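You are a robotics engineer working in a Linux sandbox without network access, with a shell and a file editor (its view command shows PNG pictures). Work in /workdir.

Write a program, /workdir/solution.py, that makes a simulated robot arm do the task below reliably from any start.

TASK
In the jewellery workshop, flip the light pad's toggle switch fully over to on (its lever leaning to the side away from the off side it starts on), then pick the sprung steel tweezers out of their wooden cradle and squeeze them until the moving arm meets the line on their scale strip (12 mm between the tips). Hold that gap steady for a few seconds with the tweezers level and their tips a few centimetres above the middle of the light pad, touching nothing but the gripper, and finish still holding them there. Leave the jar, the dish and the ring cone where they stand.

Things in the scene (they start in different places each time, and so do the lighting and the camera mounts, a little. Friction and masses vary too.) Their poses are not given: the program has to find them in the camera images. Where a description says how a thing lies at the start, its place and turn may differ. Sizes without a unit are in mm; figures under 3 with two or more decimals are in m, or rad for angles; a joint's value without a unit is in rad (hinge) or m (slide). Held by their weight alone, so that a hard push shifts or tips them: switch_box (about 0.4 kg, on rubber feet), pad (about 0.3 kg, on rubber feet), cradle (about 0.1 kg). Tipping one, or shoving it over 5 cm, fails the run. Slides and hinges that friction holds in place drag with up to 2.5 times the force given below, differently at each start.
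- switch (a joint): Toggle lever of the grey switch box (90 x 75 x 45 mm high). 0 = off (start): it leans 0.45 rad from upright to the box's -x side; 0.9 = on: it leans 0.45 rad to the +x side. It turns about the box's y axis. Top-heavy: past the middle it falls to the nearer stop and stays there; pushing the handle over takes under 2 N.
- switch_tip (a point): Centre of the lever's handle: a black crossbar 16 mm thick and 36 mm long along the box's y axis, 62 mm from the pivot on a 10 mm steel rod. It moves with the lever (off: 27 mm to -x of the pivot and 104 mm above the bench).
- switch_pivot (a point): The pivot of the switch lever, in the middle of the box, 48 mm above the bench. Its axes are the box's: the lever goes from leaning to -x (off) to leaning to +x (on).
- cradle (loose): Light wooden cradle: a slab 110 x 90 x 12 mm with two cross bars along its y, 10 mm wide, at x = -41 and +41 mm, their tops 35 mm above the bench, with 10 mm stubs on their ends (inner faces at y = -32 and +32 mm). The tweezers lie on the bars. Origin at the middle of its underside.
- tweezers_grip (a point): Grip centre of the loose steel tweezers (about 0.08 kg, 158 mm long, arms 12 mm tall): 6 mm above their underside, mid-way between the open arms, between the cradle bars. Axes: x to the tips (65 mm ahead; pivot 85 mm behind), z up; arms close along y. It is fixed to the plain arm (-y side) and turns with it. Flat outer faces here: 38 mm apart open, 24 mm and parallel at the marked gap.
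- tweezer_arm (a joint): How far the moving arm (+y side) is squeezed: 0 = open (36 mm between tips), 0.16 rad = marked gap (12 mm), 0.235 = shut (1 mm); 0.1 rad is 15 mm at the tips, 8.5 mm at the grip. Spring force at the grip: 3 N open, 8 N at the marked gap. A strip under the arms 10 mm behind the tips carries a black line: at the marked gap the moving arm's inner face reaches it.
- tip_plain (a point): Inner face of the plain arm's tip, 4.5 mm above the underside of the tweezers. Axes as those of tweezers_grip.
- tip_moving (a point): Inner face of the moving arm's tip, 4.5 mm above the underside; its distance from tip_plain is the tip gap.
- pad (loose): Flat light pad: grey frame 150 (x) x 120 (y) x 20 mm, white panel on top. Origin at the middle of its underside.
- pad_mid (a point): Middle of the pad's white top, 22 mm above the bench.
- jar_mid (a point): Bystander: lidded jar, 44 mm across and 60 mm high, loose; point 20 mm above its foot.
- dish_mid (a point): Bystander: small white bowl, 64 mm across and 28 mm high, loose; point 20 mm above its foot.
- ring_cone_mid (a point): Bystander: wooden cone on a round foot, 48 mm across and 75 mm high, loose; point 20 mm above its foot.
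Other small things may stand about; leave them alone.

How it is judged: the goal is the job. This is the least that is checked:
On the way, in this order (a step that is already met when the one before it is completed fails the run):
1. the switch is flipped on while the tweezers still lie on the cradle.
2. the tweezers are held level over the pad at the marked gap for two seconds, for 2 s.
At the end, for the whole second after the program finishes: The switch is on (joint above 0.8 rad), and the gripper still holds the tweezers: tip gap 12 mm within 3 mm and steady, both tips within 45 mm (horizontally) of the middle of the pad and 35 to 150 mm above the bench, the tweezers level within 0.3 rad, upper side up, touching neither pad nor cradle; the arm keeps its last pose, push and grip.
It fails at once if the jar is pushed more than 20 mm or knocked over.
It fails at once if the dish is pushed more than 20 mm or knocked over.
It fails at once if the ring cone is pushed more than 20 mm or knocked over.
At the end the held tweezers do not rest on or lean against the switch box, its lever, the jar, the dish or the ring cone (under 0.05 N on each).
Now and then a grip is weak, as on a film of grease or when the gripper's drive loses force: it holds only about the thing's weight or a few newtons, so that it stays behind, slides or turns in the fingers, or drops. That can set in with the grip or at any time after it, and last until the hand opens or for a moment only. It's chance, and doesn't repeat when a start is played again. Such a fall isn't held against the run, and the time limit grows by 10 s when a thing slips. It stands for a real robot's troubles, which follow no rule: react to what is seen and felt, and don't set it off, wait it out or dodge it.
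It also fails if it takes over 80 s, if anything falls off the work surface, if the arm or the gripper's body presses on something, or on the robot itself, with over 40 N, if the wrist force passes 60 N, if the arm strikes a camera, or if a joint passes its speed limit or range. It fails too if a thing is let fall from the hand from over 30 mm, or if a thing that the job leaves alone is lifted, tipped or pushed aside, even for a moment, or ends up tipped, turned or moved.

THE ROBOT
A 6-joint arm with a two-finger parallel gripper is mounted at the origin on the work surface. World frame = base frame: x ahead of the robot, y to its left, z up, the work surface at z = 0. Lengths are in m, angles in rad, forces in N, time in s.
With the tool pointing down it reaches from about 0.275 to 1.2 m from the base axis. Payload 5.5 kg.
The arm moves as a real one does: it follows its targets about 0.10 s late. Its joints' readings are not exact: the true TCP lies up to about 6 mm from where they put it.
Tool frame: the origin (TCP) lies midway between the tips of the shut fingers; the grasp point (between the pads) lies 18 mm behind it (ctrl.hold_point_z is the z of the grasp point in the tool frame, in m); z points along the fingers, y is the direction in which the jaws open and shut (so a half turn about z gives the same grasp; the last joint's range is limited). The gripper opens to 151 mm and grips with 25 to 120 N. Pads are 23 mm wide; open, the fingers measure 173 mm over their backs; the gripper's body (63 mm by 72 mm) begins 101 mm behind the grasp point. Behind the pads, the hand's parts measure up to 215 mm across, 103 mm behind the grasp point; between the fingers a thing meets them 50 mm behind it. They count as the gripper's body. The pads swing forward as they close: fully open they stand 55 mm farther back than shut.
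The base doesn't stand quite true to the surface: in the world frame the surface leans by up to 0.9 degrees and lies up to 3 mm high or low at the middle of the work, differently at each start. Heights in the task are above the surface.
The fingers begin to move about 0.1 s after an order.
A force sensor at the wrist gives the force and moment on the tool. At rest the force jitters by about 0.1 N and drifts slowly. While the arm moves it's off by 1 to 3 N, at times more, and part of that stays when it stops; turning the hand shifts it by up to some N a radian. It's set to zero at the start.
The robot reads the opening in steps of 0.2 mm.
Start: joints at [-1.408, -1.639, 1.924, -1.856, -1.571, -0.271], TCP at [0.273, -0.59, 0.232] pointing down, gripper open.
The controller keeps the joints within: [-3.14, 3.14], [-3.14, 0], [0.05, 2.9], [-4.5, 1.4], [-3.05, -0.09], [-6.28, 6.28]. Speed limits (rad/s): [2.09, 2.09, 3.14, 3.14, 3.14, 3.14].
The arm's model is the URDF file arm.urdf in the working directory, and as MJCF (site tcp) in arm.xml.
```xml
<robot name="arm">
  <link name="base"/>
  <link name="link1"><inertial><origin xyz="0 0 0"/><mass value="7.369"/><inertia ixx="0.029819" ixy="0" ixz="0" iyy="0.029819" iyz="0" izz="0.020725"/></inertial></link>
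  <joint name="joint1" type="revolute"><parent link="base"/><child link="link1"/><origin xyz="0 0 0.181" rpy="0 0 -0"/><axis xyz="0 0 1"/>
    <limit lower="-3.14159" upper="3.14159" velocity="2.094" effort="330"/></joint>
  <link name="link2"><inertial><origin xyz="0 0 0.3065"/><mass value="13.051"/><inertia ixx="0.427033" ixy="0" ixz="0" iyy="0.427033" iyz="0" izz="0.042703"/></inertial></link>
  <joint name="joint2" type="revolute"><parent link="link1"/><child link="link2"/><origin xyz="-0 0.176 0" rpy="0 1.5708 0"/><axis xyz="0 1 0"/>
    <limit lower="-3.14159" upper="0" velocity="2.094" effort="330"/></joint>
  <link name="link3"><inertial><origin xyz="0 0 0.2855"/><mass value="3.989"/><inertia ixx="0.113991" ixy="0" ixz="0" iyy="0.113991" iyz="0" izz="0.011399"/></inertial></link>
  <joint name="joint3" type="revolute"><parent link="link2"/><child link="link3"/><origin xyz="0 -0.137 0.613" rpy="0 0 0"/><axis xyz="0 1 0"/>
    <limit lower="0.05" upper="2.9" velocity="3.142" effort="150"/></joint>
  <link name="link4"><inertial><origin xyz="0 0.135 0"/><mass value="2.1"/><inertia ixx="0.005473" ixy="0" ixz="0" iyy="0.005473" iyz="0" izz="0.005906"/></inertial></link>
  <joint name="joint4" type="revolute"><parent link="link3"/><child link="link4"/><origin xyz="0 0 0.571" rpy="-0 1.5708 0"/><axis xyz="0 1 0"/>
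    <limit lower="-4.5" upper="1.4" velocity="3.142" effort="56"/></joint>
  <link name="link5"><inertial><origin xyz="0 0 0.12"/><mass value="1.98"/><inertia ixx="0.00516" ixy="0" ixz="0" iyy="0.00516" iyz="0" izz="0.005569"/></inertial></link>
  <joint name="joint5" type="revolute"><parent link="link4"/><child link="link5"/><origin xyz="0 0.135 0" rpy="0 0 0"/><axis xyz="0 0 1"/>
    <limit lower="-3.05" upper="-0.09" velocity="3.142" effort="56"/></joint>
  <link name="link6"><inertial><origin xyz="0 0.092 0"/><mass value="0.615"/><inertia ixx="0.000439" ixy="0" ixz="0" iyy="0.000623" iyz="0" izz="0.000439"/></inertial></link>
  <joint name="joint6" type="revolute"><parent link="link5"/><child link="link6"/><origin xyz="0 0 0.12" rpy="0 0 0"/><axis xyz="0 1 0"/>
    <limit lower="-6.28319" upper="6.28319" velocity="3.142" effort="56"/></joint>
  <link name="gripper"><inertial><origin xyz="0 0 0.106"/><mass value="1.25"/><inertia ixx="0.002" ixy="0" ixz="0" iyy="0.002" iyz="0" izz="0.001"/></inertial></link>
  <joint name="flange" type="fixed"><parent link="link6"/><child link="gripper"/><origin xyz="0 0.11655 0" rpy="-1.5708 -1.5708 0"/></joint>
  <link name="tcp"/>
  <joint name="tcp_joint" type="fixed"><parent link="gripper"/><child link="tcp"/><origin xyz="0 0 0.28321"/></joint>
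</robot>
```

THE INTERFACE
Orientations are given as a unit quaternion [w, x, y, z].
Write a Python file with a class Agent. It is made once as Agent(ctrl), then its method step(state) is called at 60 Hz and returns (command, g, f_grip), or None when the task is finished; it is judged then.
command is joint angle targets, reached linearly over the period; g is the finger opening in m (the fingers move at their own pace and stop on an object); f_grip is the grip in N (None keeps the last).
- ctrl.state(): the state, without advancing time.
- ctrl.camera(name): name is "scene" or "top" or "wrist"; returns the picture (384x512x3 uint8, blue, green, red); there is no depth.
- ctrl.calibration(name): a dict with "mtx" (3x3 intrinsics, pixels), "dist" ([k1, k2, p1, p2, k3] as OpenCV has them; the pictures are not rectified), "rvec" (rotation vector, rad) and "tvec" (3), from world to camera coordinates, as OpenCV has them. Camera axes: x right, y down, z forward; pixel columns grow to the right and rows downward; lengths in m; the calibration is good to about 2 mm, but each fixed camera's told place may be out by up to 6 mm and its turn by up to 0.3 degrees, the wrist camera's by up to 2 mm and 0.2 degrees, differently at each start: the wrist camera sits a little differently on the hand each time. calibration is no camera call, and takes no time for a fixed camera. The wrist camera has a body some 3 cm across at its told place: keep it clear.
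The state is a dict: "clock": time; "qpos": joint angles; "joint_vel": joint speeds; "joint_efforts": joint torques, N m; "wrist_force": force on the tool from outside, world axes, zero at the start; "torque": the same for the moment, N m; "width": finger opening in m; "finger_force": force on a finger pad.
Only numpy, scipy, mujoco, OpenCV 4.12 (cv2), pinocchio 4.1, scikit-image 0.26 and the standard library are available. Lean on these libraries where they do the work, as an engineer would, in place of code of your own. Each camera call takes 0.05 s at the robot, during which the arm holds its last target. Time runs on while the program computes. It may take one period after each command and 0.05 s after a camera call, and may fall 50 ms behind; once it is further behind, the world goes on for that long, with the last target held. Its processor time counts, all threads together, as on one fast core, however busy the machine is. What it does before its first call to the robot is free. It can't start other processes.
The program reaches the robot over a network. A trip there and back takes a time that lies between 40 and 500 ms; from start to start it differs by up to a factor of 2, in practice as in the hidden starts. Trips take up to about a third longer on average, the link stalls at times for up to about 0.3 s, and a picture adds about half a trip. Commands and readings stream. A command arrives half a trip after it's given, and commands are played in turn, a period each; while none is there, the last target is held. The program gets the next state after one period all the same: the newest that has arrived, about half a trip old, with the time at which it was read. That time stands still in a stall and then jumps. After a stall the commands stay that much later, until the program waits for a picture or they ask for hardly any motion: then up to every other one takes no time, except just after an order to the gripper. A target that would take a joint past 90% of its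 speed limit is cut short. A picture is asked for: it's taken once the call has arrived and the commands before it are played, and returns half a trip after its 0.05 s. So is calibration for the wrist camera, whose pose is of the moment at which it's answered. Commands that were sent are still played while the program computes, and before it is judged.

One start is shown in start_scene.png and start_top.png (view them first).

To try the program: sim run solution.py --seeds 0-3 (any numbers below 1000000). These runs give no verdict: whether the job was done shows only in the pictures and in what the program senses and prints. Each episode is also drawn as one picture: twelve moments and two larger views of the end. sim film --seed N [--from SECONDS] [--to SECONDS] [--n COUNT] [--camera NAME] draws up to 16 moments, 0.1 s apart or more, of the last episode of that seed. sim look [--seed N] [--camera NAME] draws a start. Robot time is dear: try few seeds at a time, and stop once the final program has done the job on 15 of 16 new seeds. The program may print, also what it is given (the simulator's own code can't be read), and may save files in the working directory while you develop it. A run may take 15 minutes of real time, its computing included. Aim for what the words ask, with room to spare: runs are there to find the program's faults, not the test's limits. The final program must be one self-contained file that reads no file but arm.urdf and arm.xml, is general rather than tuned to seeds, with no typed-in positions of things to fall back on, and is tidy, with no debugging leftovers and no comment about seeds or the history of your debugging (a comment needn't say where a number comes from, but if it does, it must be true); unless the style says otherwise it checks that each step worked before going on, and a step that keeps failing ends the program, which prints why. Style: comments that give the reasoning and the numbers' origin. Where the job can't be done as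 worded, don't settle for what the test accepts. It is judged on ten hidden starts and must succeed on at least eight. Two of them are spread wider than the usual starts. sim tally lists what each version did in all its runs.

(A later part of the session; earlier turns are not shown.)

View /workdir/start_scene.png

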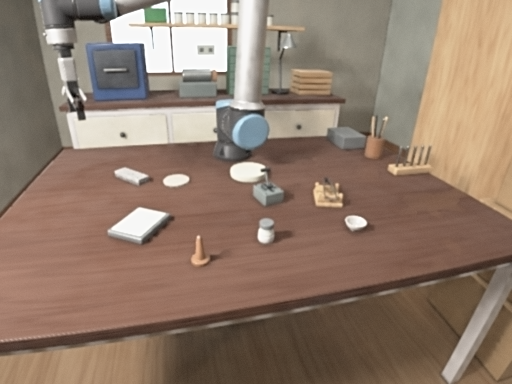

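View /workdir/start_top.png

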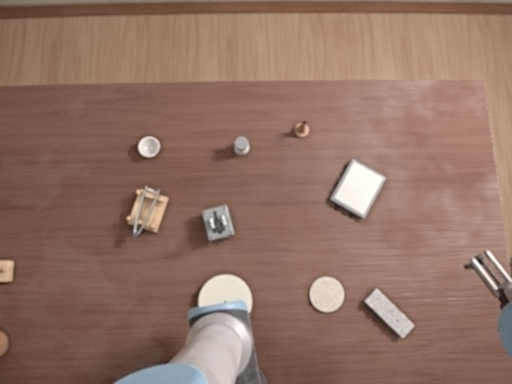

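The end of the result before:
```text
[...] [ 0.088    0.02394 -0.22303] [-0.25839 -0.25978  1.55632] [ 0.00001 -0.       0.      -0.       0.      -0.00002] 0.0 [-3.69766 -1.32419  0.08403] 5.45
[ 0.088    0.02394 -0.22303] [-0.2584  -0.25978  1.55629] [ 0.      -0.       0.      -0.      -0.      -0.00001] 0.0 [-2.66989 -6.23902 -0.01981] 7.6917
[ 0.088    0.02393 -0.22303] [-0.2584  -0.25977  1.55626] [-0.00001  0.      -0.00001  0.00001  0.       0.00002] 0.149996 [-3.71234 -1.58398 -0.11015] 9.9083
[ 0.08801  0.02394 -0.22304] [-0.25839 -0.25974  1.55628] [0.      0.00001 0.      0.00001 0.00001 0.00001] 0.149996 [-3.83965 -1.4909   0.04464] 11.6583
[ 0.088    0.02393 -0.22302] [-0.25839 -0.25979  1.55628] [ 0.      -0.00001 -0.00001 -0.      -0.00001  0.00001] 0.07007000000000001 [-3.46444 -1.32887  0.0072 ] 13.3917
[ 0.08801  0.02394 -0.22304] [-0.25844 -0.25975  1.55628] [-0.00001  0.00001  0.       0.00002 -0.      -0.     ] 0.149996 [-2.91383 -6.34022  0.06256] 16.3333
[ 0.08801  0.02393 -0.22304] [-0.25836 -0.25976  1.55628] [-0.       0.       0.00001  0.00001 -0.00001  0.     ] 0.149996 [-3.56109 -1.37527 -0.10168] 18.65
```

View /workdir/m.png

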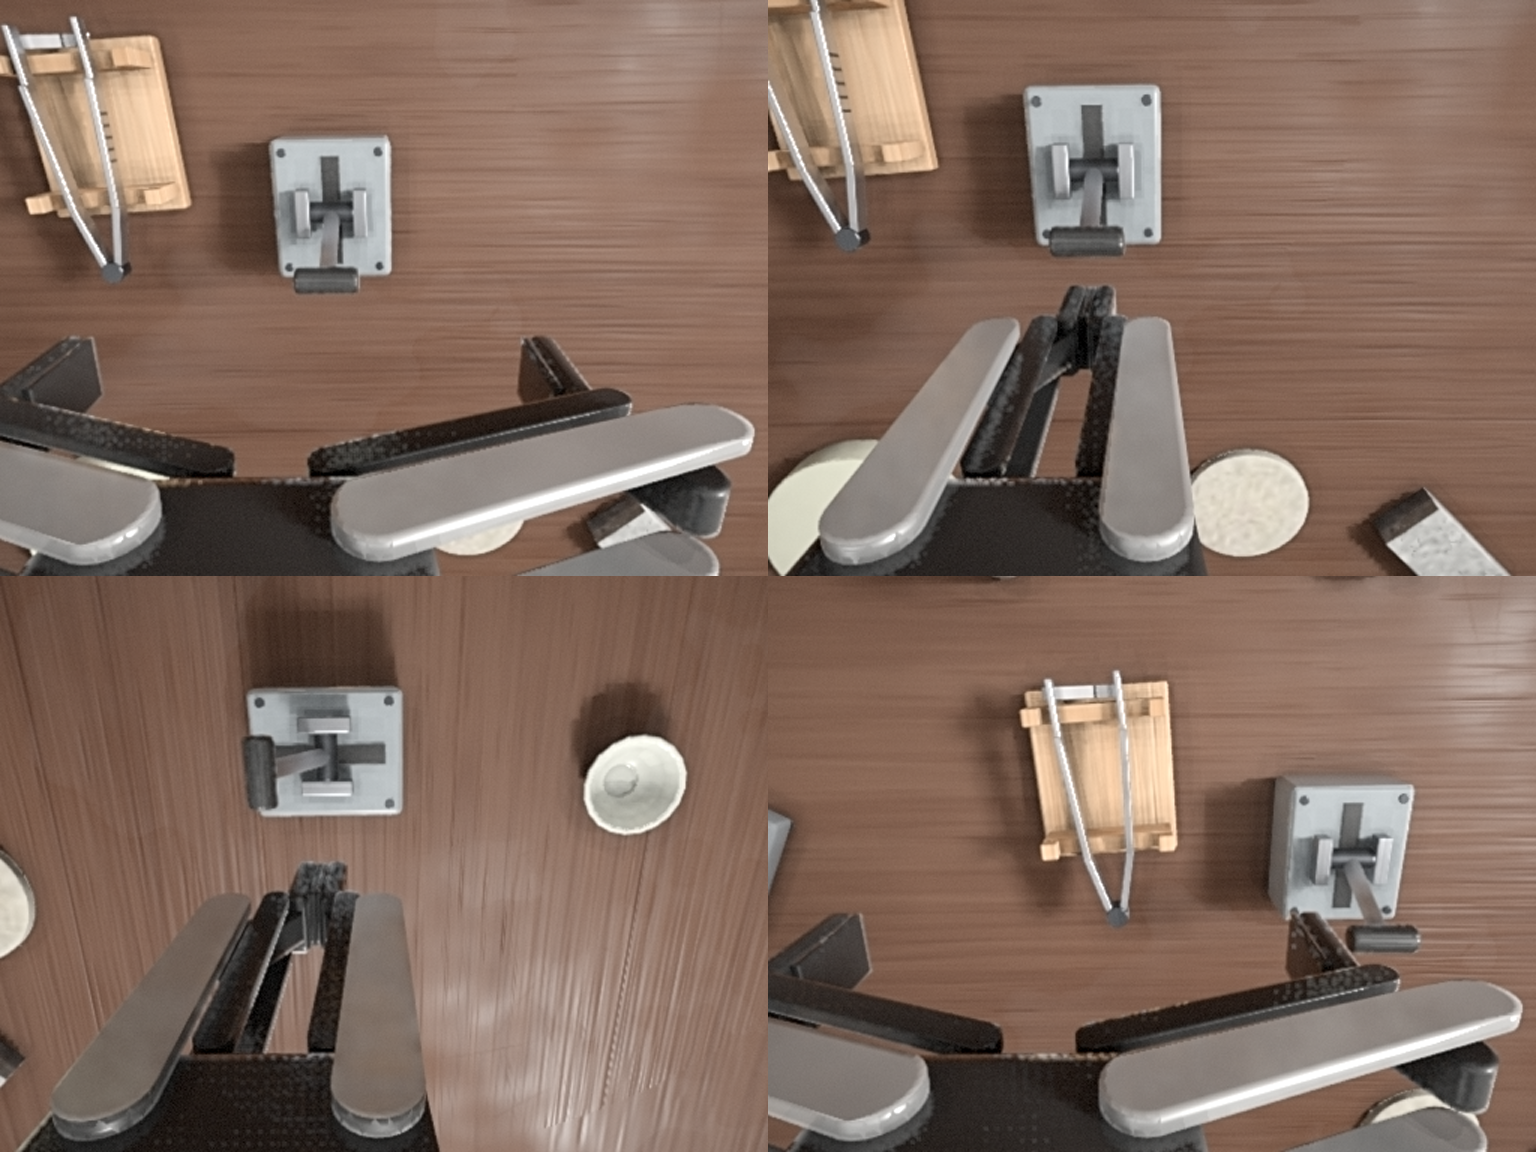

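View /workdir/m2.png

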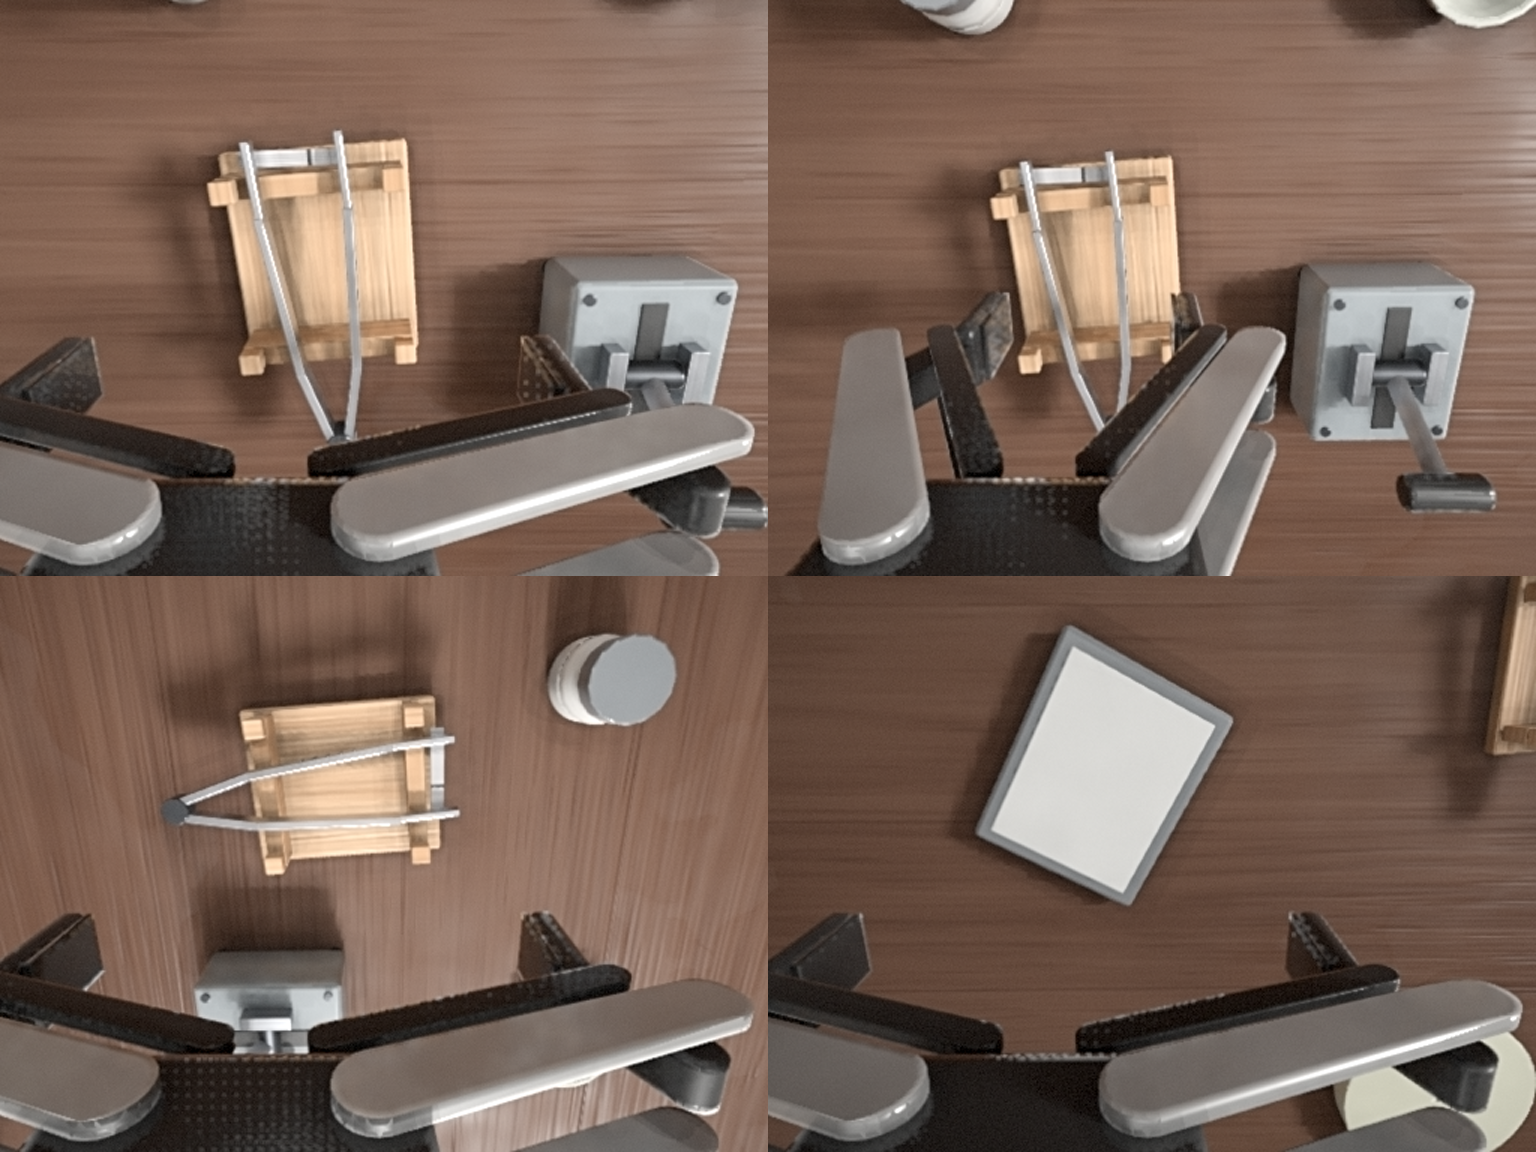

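```bash
cd /workdir; cat > dev/c.py <<'E'
import numpy as np,pickle,glob,cv2,mujoco
np.set_printoptions(precision=5,suppress=True,linewidth=200)
P,L=pickle.load(open('dev/p1.pkl','rb'))
def rect(d,c,yaw,z,hx,hy,res):
    xs=np.arange(-hx,hx,res);ys=np.arange(hy,-hy,-res);X,Y=np.meshgrid(xs,ys)
    W=np.stack([c[0]+X*np.cos(yaw)-Y*np.sin(yaw),c[1]+X*np.sin(yaw)+Y*np.cos(yaw),X*0+z],-1).reshape(-1,3)
    k=d['cal'];uv=cv2.projectPoints(W,k['rvec'],k['tvec'],k['mtx'],k['dist'])[0].reshape(*X.shape,2).astype('f4')
    o=cv2.remap(d['im'],uv[...,0],uv[...,1],cv2.INTER_CUBIC)
    for x in np.arange(-hx,hx,.01):
        for y in np.arange(-hy,hy,.01):
            cv2.circle(o,(int(round((x+hx)/res)),int(round((hy-y)/res))),3 if abs(x)+abs(y)<1e-6 else 1,(0,255,0),-1)
    return o
if __name__=='__main__':
  a=[rect(P[i],(0.585,-0.01),0.08,0.047,.1,.05,.00025) for i in (3,4,5,6)]
  b=[rect(P[i],(0.549,-0.168),0.0,0.045,.1,.05,.00025) for i in (0,1,2,3)]
  cv2.imwrite('m.png',np.hstack([np.vstack(a),np.vstack(b)]))
  cv2.imwrite('m2.png',rect(P[7],(0.52,0.29),-0.5,0.02,.1,.08,.00025))
E
python dev/c.py
```

View /workdir/m.png

View /workdir/m2.png

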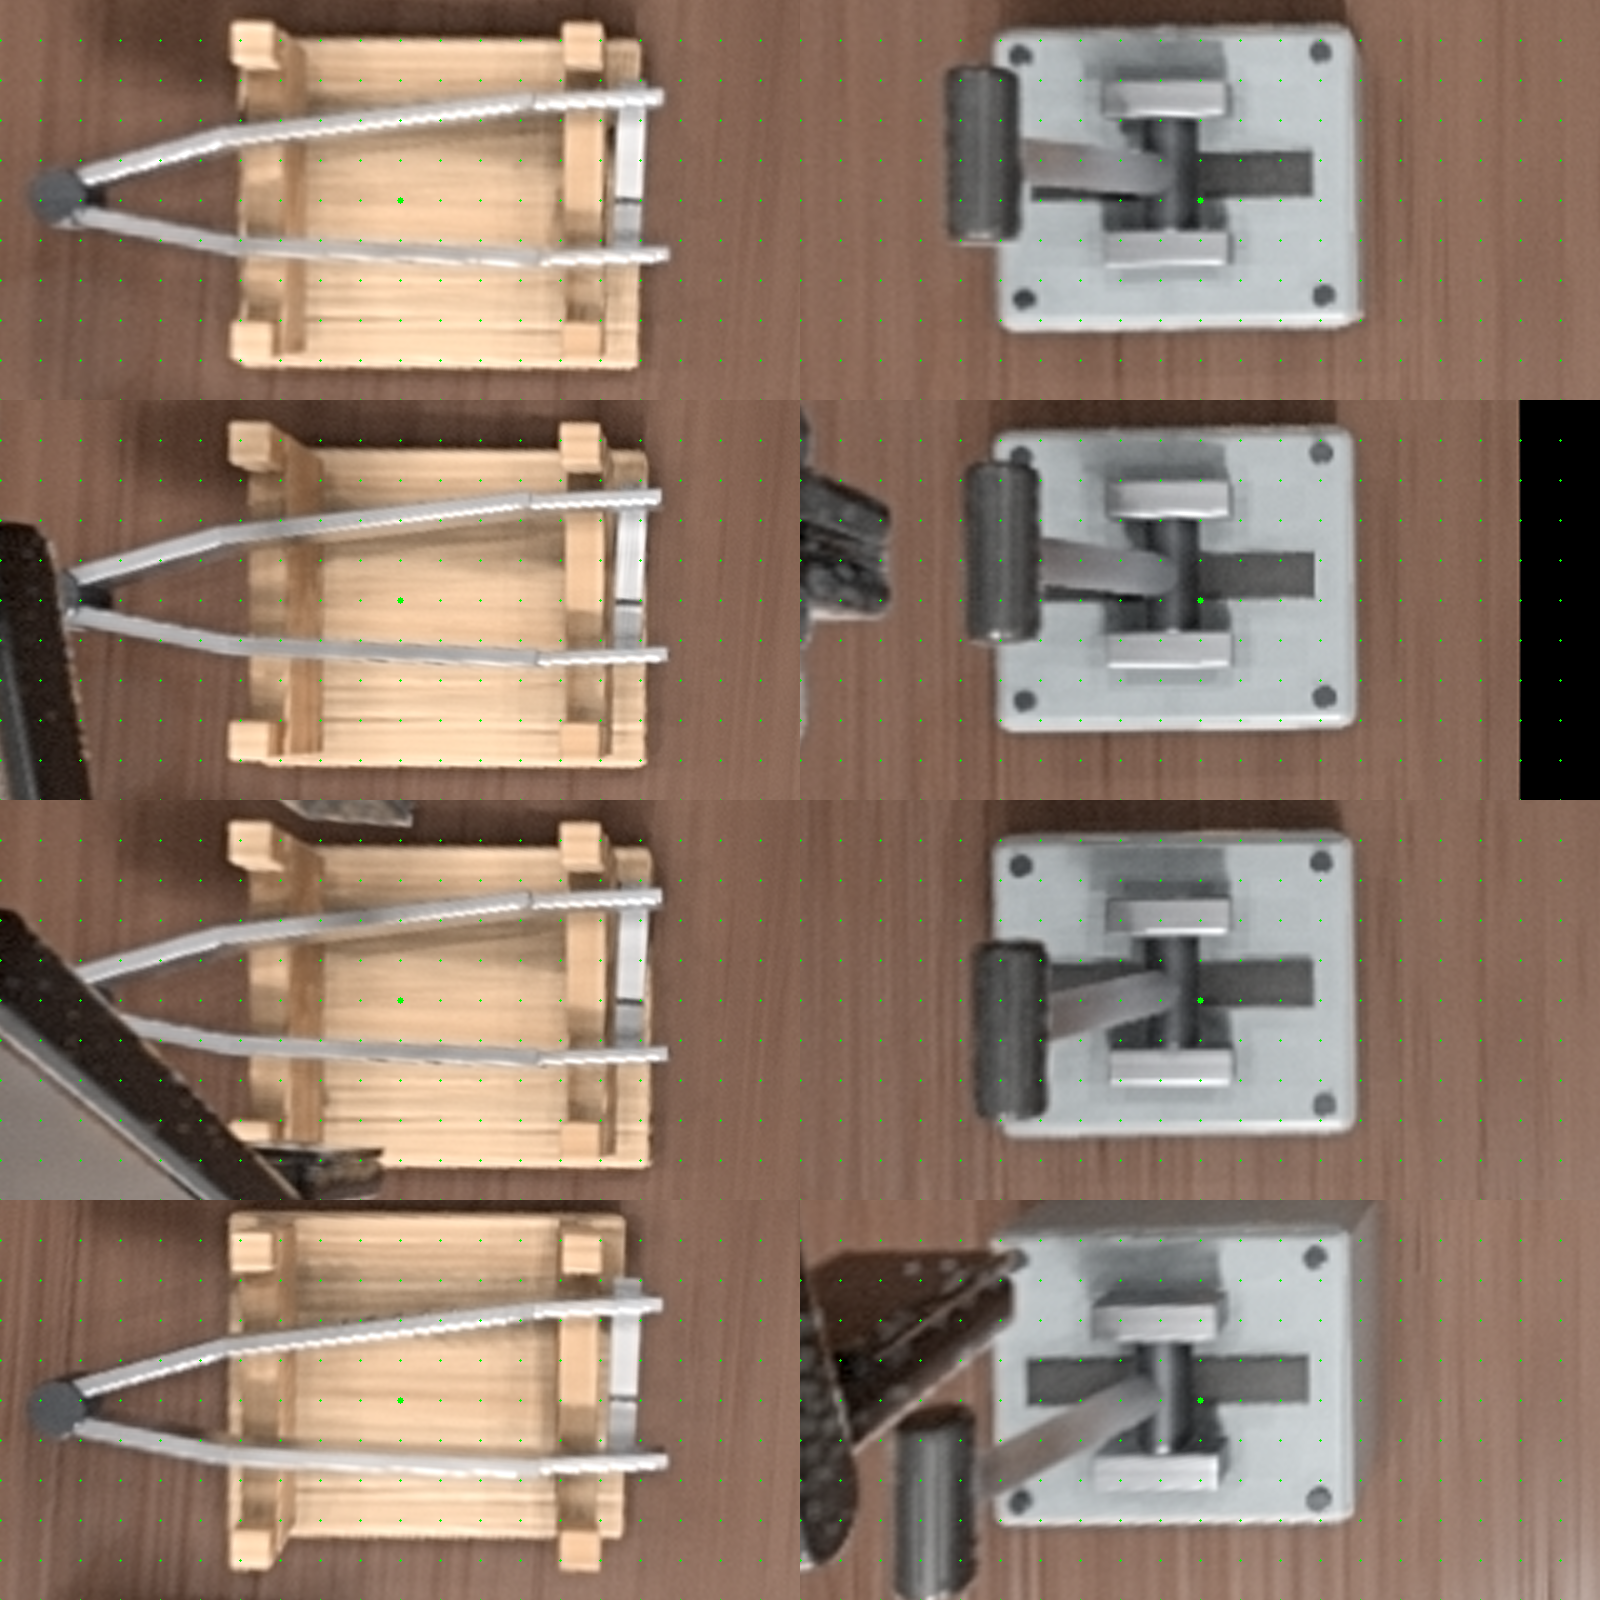

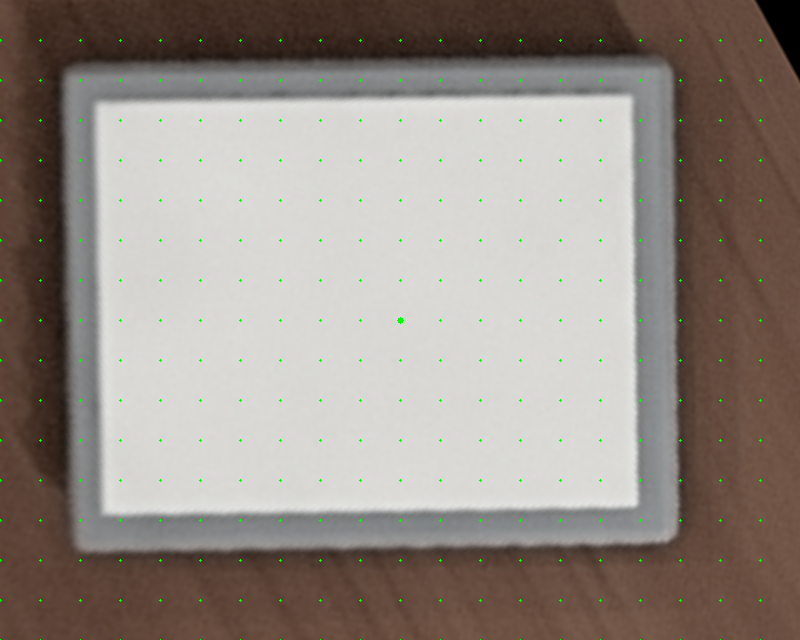

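```bash
cd /workdir; cat dev/base.py > probe2.py; cat >> probe2.py <<'E'
class Agent(Base):
    out='dev/p2.pkl'
    def grip(s,a,b,T):
        for u in np.linspace(a,b,int(T*60)): s.g=u; yield
    def run(s):
        s.g=0
        yield from s.move([0.480,-0.163,0.14],0.012,2.2)
        yield from s.move([0.480,-0.163,0.098],0.012,.7)
        yield from s.move([0.539,-0.1625,0.098],0.012,1.5); yield from s.wait(.3)
        yield from s.move([0.48,-0.163,0.14],0.012,.8); yield from s.snap('sw')
        s.g=0.058
        yield from s.move([0.5842,-0.0066,0.14],0.113,1.0)
        yield from s.move([0.5842,-0.0066,0.026],0.113,1.3); yield from s.snap('pre')
        yield from s.grip(.058,.024,1.5); yield from s.snap('grip')
        yield from s.move([0.5842,-0.0066,0.10],0.113,1); yield from s.wait(.5); yield from s.snap('lift')
        yield from s.move([0.45,0.29,0.10],0.113,1.5)
        yield from s.move([0.45,0.29,0.053],0.113,.8); yield from s.snap('pad')
        s.pics.append(dict(tag='scene',im=s.c.camera('scene'),cal=s.c.calibration('scene')))
        s.pics.append(dict(tag='top',im=s.c.camera('top'),cal=s.c.calibration('top')))
        yield from s.move([0.505,0.29,0.035],0.113,.8); yield from s.snap('pad')
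        yield from s.grip(.024,.058,.8)
        yield from s.move([0.505,0.29,0.08],0.113,.6); s.g=.15
        yield from s.move([0.46,0.29,0.08],0.113,.8); yield from s.snap('onpad')
        yield from s.move([0.505,0.26,0.08],1.6,1.3); yield from s.snap('onpad')
        yield from s.move([0.273,-0.59,0.232],-1,3)
        s.pics.append(dict(tag='top',im=s.c.camera('top'),cal=s.c.calibration('top')))
E
sim run probe2.py --seeds 0
cat > dev/d.py <<'E'
import numpy as np,pickle,glob,cv2,mujoco
np.set_printoptions(precision=4,suppress=True,linewidth=200)
P,L=pickle.load(open('dev/p2.pkl','rb'))
for st,q,g in L[150:1100:10]: print('%.2f g%.4f w%.4f f%.2f'%(st['clock'],g,st['width'],st['finger_force']),st['wrist_force'],st['torque'])
im=[cv2.resize(d['im'],None,fx=1.5,fy=1.5,interpolation=cv2.INTER_CUBIC) for d in P]
cv2.imwrite('m.png',np.vstack([np.hstack(im[i:i+2]) for i in (0,2,4)]))
im.append(im[0])
cv2.imwrite('m2.png',np.vstack([np.hstack(im[i:i+2]) for i in (6,8,10)]))
E
python dev/d.py
```

View /workdir/m.png

View /workdir/m2.png

```text
seed 0: ran (28.66 s)
  peaks (forces smoothed over 0.04 s; joint_speed as a share of its limit): {'wrist_N': 15.47, 'joint_speed': 0.7}
seed 0 drawn, picture: /workdir/pics/film_3_0.png
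1 run
2.45 g0.0000 w0.0000 f0.00 [-3.8253 -1.0519  0.4103] [-0.0409  0.1263  0.0291]
2.62 g0.0000 w0.0000 f0.00 [-3.7886 -1.6183  0.5651] [-0.0294  0.1218  0.0329]
2.77 g0.0000 w0.0000 f0.00 [-2.8305 -0.8398 -1.6175] [-0.0475  0.1141  0.031 ]
2.94 g0.0000 w0.0000 f0.00 [-3.1048 -0.8784 -0.9138] [-0.0322  0.1157  0.0273]
3.11 g0.0000 w0.0000 f0.00 [-3.4311 -1.0649 -0.1826] [-0.0462  0.1352  0.0347]
3.28 g0.0000 w0.0000 f0.00 [-3.8245 -1.5756 -0.0137] [-0.0424  0.1682  0.0371]
3.44 g0.0000 w-0.0000 f0.00 [-4.2417 -1.4522  0.3456] [-0.0455  0.1822  0.0307]
3.61 g0.0000 w0.0000 f0.00 [-3.9869 -1.1164 -1.2383] [-0.0532  0.1404  0.0295]
3.77 g0.0000 w0.0000 f0.66 [-4.9819 -1.9041  1.7238] [-0.0343  0.6381  0.0336]
3.94 g0.0000 w0.0000 f0.30 [-4.6742 -0.8134 -0.3142] [-0.0305  0.3347  0.0357]
4.12 g0.0000 w0.0000 f0.10 [-3.3752 -2.042   0.2567] [-0.0202  0.1607  0.0401]
4.28 g0.0000 w0.0000 f0.00 [-3.4232 -1.4474 -0.0871] [-0.0456  0.0735  0.0278]
4.42 g0.0000 w0.0000 f0.00 [-3.9614 -1.3985 -0.2237] [-0.0426  0.0845  0.0363]
4.61 g0.0000 w0.0000 f0.00 [-3.7735 -1.4152 -0.0476] [-0.0493  0.1097  0.0306]
4.78 g0.0000 w0.0000 f0.00 [-3.8429 -1.4972 -0.0155] [-0.0396  0.1248  0.0292]
4.93 g0.0000 w0.0000 f0.00 [-2.6895 -0.9053 -0.3464] [-0.0403  0.0099  0.0269]
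5.12 g0.0000 w-0.0000 f0.00 [-3.938  -1.3413 -1.2348] [-0.0464 -0.0167  0.032 ]
5.28 g0.0000 w0.0000 f0.00 [-2.8042 -2.2574 -0.5674] [-0.0424  0.1097  0.0338]
5.45 g0.0000 w0.0000 f0.00 [-4.8984 -1.5657  0.8885] [-0.0425  0.2603  0.0274]
5.61 g0.0000 w0.0000 f0.00 [-4.1375 -1.1063  0.5021] [-0.0392  0.2125  0.0348]
5.78 g0.0000 w0.0000 f0.00 [-3.5814 -1.5407  0.0511] [-0.0464  0.1055  0.0331]
6.31 g0.0580 w0.0000 f0.00 [-3.6654 -1.3929 -0.1459] [-0.0378  0.1243  0.0303]
6.45 g0.0580 w0.0015 f0.00 [-4.0146 -1.784  -0.1608] [-0.1284  0.1786  0.028 ]
6.63 g0.0580 w0.0303 f0.00 [-5.1675 -3.2585 -0.1274] [-0.3233  0.3225  0.0303]
6.78 g0.0580 w0.0544 f0.00 [-5.1473 -3.7492 -0.5615] [-0.2428  0.2664  0.0263]
6.97 g0.0580 w0.0581 f0.00 [-3.33   -1.6763  1.1069] [0.0064 0.0835 0.0374]
7.13 g0.0580 w0.0581 f0.00 [-3.9425  0.1635  1.8223] [ 0.189  -0.0347  0.0366]
7.29 g0.0580 w0.0581 f0.00 [-3.5751 -0.5595 -0.4032] [ 0.1969 -0.0427  0.0396]
7.47 g0.0580 w0.0581 f0.00 [-3.9292 -1.5718  0.1499] [-0.0249  0.1066  0.0346]
7.63 g0.0580 w0.0581 f0.00 [-4.1509 -1.6982  0.4391] [-0.0492  0.1198  0.0323]
7.81 g0.0580 w0.0581 f0.00 [-3.532  -0.9693 -0.1416] [-0.0312  0.1587  0.0299]
7.97 g0.0580 w0.0581 f0.00 [-4.7182 -1.908   0.2245] [-0.0486  0.1204  0.0394]
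8.14 g0.0580 w0.0581 f0.00 [-5.0676 -2.4331 -0.2067] [-0.0422  0.1259  0.0381]
8.30 g0.0580 w0.0581 f0.00 [-3.1824 -2.2968 -0.2568] [-0.0421  0.1215  0.0327]
8.46 g0.0580 w0.0581 f0.00 [-4.5634 -1.6553 -0.156 ] [-0.0491  0.1229  0.0301]
8.63 g0.0580 w0.0581 f0.00 [-3.7599 -2.4512 -0.883 ] [-0.0401  0.1219  0.0266]
8.81 g0.0580 w0.0581 f0.00 [-3.874  -1.7587  0.0326] [-0.0592  0.122   0.031 ]
9.32 g0.0569 w0.0581 f0.00 [-3.9306 -1.7614  0.0087] [-0.0503  0.1241  0.0329]
9.45 g0.0530 w0.0581 f0.00 [-3.8985 -1.7274  0.001 ] [-0.0526  0.1205  0.0345]
9.62 g0.0492 w0.0551 f0.00 [-3.8327 -1.6881  0.1733] [-0.0479  0.1217  0.0383]
9.81 g0.0454 w0.0517 f0.00 [-3.979  -1.8316  0.0557] [-0.0493  0.1266  0.0393]
9.98 g0.0416 w0.0479 f0.00 [-3.94   -1.725   0.0302] [-0.0457  0.1218  0.0314]
10.15 g0.0378 w0.0440 f0.00 [-3.9149 -1.7532  0.045 ] [-0.0512  0.1282  0.035 ]
10.30 g0.0339 w0.0407 f0.00 [-3.9266 -1.8314  0.1922] [-0.0513  0.1288  0.035 ]
10.48 g0.0301 w0.0365 f3.91 [-3.9611 -1.8104  4.499 ] [-0.0663  0.1938  0.0381]
10.62 g0.0263 w0.0336 f5.10 [-4.2271 -2.0508  7.7979] [-0.1045  0.227   0.0245]
10.81 g0.0240 w0.0291 f6.77 [-4.2047 -2.2399 11.797 ] [-0.0864  0.1421  0.0318]
10.98 g0.0240 w0.0253 f8.65 [-4.4512 -2.0511 15.706 ] [-0.1157  0.3748  0.0679]
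11.14 g0.0240 w0.0243 f9.22 [-4.4308 -2.2399 15.383 ] [-0.2031  0.2737  0.0552]
11.72 g0.0240 w0.0243 f9.21 [-4.3328 -2.1861 15.182 ] [-0.2104  0.2535  0.0598]
11.88 g0.0240 w0.0242 f7.37 [-4.2952 -2.1262 -2.249 ] [-0.0301  0.1411  0.0348]
12.05 g0.0240 w0.0242 f7.39 [-3.8565 -1.4049 -2.6835] [-0.0441  0.0892  0.0337]
12.22 g0.0240 w0.0242 f7.39 [-3.689  -2.5564 -0.426 ] [-0.0489  0.0991  0.0403]
12.38 g0.0240 w0.0242 f7.40 [-4.1714 -1.4476 -1.4783] [-0.0455  0.0996  0.0365]
12.54 g0.0240 w0.0242 f7.40 [-3.8045 -0.796   0.265 ] [-0.0449  0.0997  0.0342]
12.70 g0.0240 w0.0242 f7.40 [-3.9575 -2.1153 -0.5109] [-0.0354  0.103   0.0302]
12.88 g0.0240 w0.0242 f7.40 [-3.8596 -1.5303 -0.8501] [-0.0438  0.0988  0.0338]
13.05 g0.0240 w0.0242 f7.40 [-3.7781 -1.7173 -0.8732] [-0.0547  0.0977  0.04  ]
13.20 g0.0240 w0.0242 f7.40 [-3.7092 -1.639  -0.8071] [-0.0336  0.0918  0.0278]
13.38 g0.0240 w0.0242 f7.40 [-3.7399 -1.6557 -0.9421] [-0.0424  0.0993  0.0296]
13.92 g0.0240 w0.0242 f7.40 [-3.8456 -1.6553 -0.9019] [-0.0376  0.0909  0.0441]
14.07 g0.0240 w0.0242 f7.40 [-3.4959 -1.9272 -0.4683] [-0.1286  0.0602  0.0278]
14.24 g0.0240 w0.0242 f7.40 [-3.5397 -3.2793 -1.2441] [-0.2829 -0.0133  0.0277]
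14.39 g0.0240 w0.0242 f7.40 [-2.73   -3.9978 -0.6561] [-0.3147 -0.0137  0.0336]
14.57 g0.0240 w0.0242 f7.37 [-5.5278  1.3646 -0.2382] [0.6899 0.3723 0.0271]
14.73 g0.0240 w0.0242 f7.41 [-4.2064 -3.3308 -0.1067] [-0.1502  0.0265  0.0285]
14.91 g0.0240 w0.0242 f7.40 [-5.9316 -2.9766 -2.42  ] [0.0562 0.1407 0.0378]
15.08 g0.0240 w0.0242 f7.40 [-5.4309  0.891  -0.6028] [0.1928 0.2056 0.0264]
15.24 g0.0240 w0.0242 f7.40 [-3.7509  0.5904 -1.6481] [0.2275 0.2098 0.0293]
15.40 g0.0240 w0.0242 f7.40 [-4.2323 -0.9872 -0.2318] [0.1607 0.1901 0.0398]
15.58 g0.0240 w0.0242 f7.40 [-3.9058 -2.1773 -0.3901] [-0.0255  0.11    0.0334]
15.73 g0.0240 w0.0242 f7.41 [-2.7324 -1.4856  0.3723] [-0.0379  0.1028  0.0283]
15.91 g0.0240 w0.0242 f7.40 [-2.906  -0.9737 -1.5419] [-0.035   0.1039  0.0322]
16.08 g0.0240 w0.0242 f7.40 [-2.8879 -2.0344 -1.5395] [-0.0328  0.1022  0.0349]
16.25 g0.0240 w0.0242 f7.40 [-3.6982 -2.1007 -1.2146] [-0.0355  0.1037  0.0222]
16.39 g0.0240 w0.0242 f7.40 [-4.1635 -1.8765 -0.5807] [-0.0304  0.1028  0.04  ]
17.36 g0.0240 w0.0242 f7.40 [-4.0599 -1.7831 -0.7098] [-0.0372  0.1022  0.0369]
17.54 g0.0240 w0.0242 f7.40 [-4.2885 -1.5214 -0.8496] [-0.0321  0.1778  0.0371]
17.69 g0.0240 w0.0242 f7.40 [-5.7889 -1.4802 -0.6048] [-0.0344  0.277   0.0341]
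17.87 g0.0240 w0.0242 f7.40 [-2.954  -0.855  -1.1915] [-0.0764  0.0244  0.0397]
18.03 g0.0240 w0.0242 f7.40 [-4.3421 -1.7817 -1.0455] [-0.0236  0.0034  0.0307]
18.19 g0.0240 w0.0242 f7.40 [-3.801  -2.7196 -1.4974] [-0.029  -0.0565  0.0378]
18.37 g0.0240 w0.0242 f7.40 [-3.8393 -1.942  -0.6696] [-0.0385  0.0837  0.0329]
18.88 g0.0247 w0.0242 f7.40 [-3.9793 -1.9234 -0.827 ] [-0.0389  0.1059  0.0351]
19.03 g0.0320 w0.0242 f7.40 [-3.9335 -1.9354 -0.8533] [-0.0413  0.1051  0.0317]
19.22 g0.0392 w0.0293 f5.20 [-3.9355 -1.7337 -0.7552] [-0.0415  0.0913  0.0303]
19.38 g0.0464 w0.0365 f3.13 [-4.3992 -1.8017 -0.5971] [-0.0624  0.2378  0.0323]
19.54 g0.0537 w0.0433 f0.00 [-3.9253 -1.9195  0.179 ] [-0.0451  0.1256  0.032 ]
19.70 g0.0580 w0.0502 f0.00 [-3.8358 -1.7776  0.0021] [-0.0492  0.1265  0.0389]
19.88 g0.0580 w0.0576 f0.00 [-4.1514 -2.0156 -0.4303] [-0.0366  0.1203  0.0368]
20.04 g0.0580 w0.0581 f0.00 [-4.5126 -2.2321 -1.3382] [-0.0414  0.1252  0.032 ]
20.20 g0.0580 w0.0581 f0.00 [-4.2127 -2.2502  0.5833] [-0.0394  0.1235  0.0289]
20.38 g0.1500 w0.0581 f0.00 [-3.3843 -1.8604  1.1537] [-0.0495  0.1195  0.0306]
20.54 g0.1500 w0.0684 f0.00 [-3.344  -1.7461  0.4187] [-0.0523  0.049   0.027 ]
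20.68 g0.1500 w0.0910 f0.00 [-2.5332 -1.9529 -0.5581] [-0.047   0.0139  0.0364]
```

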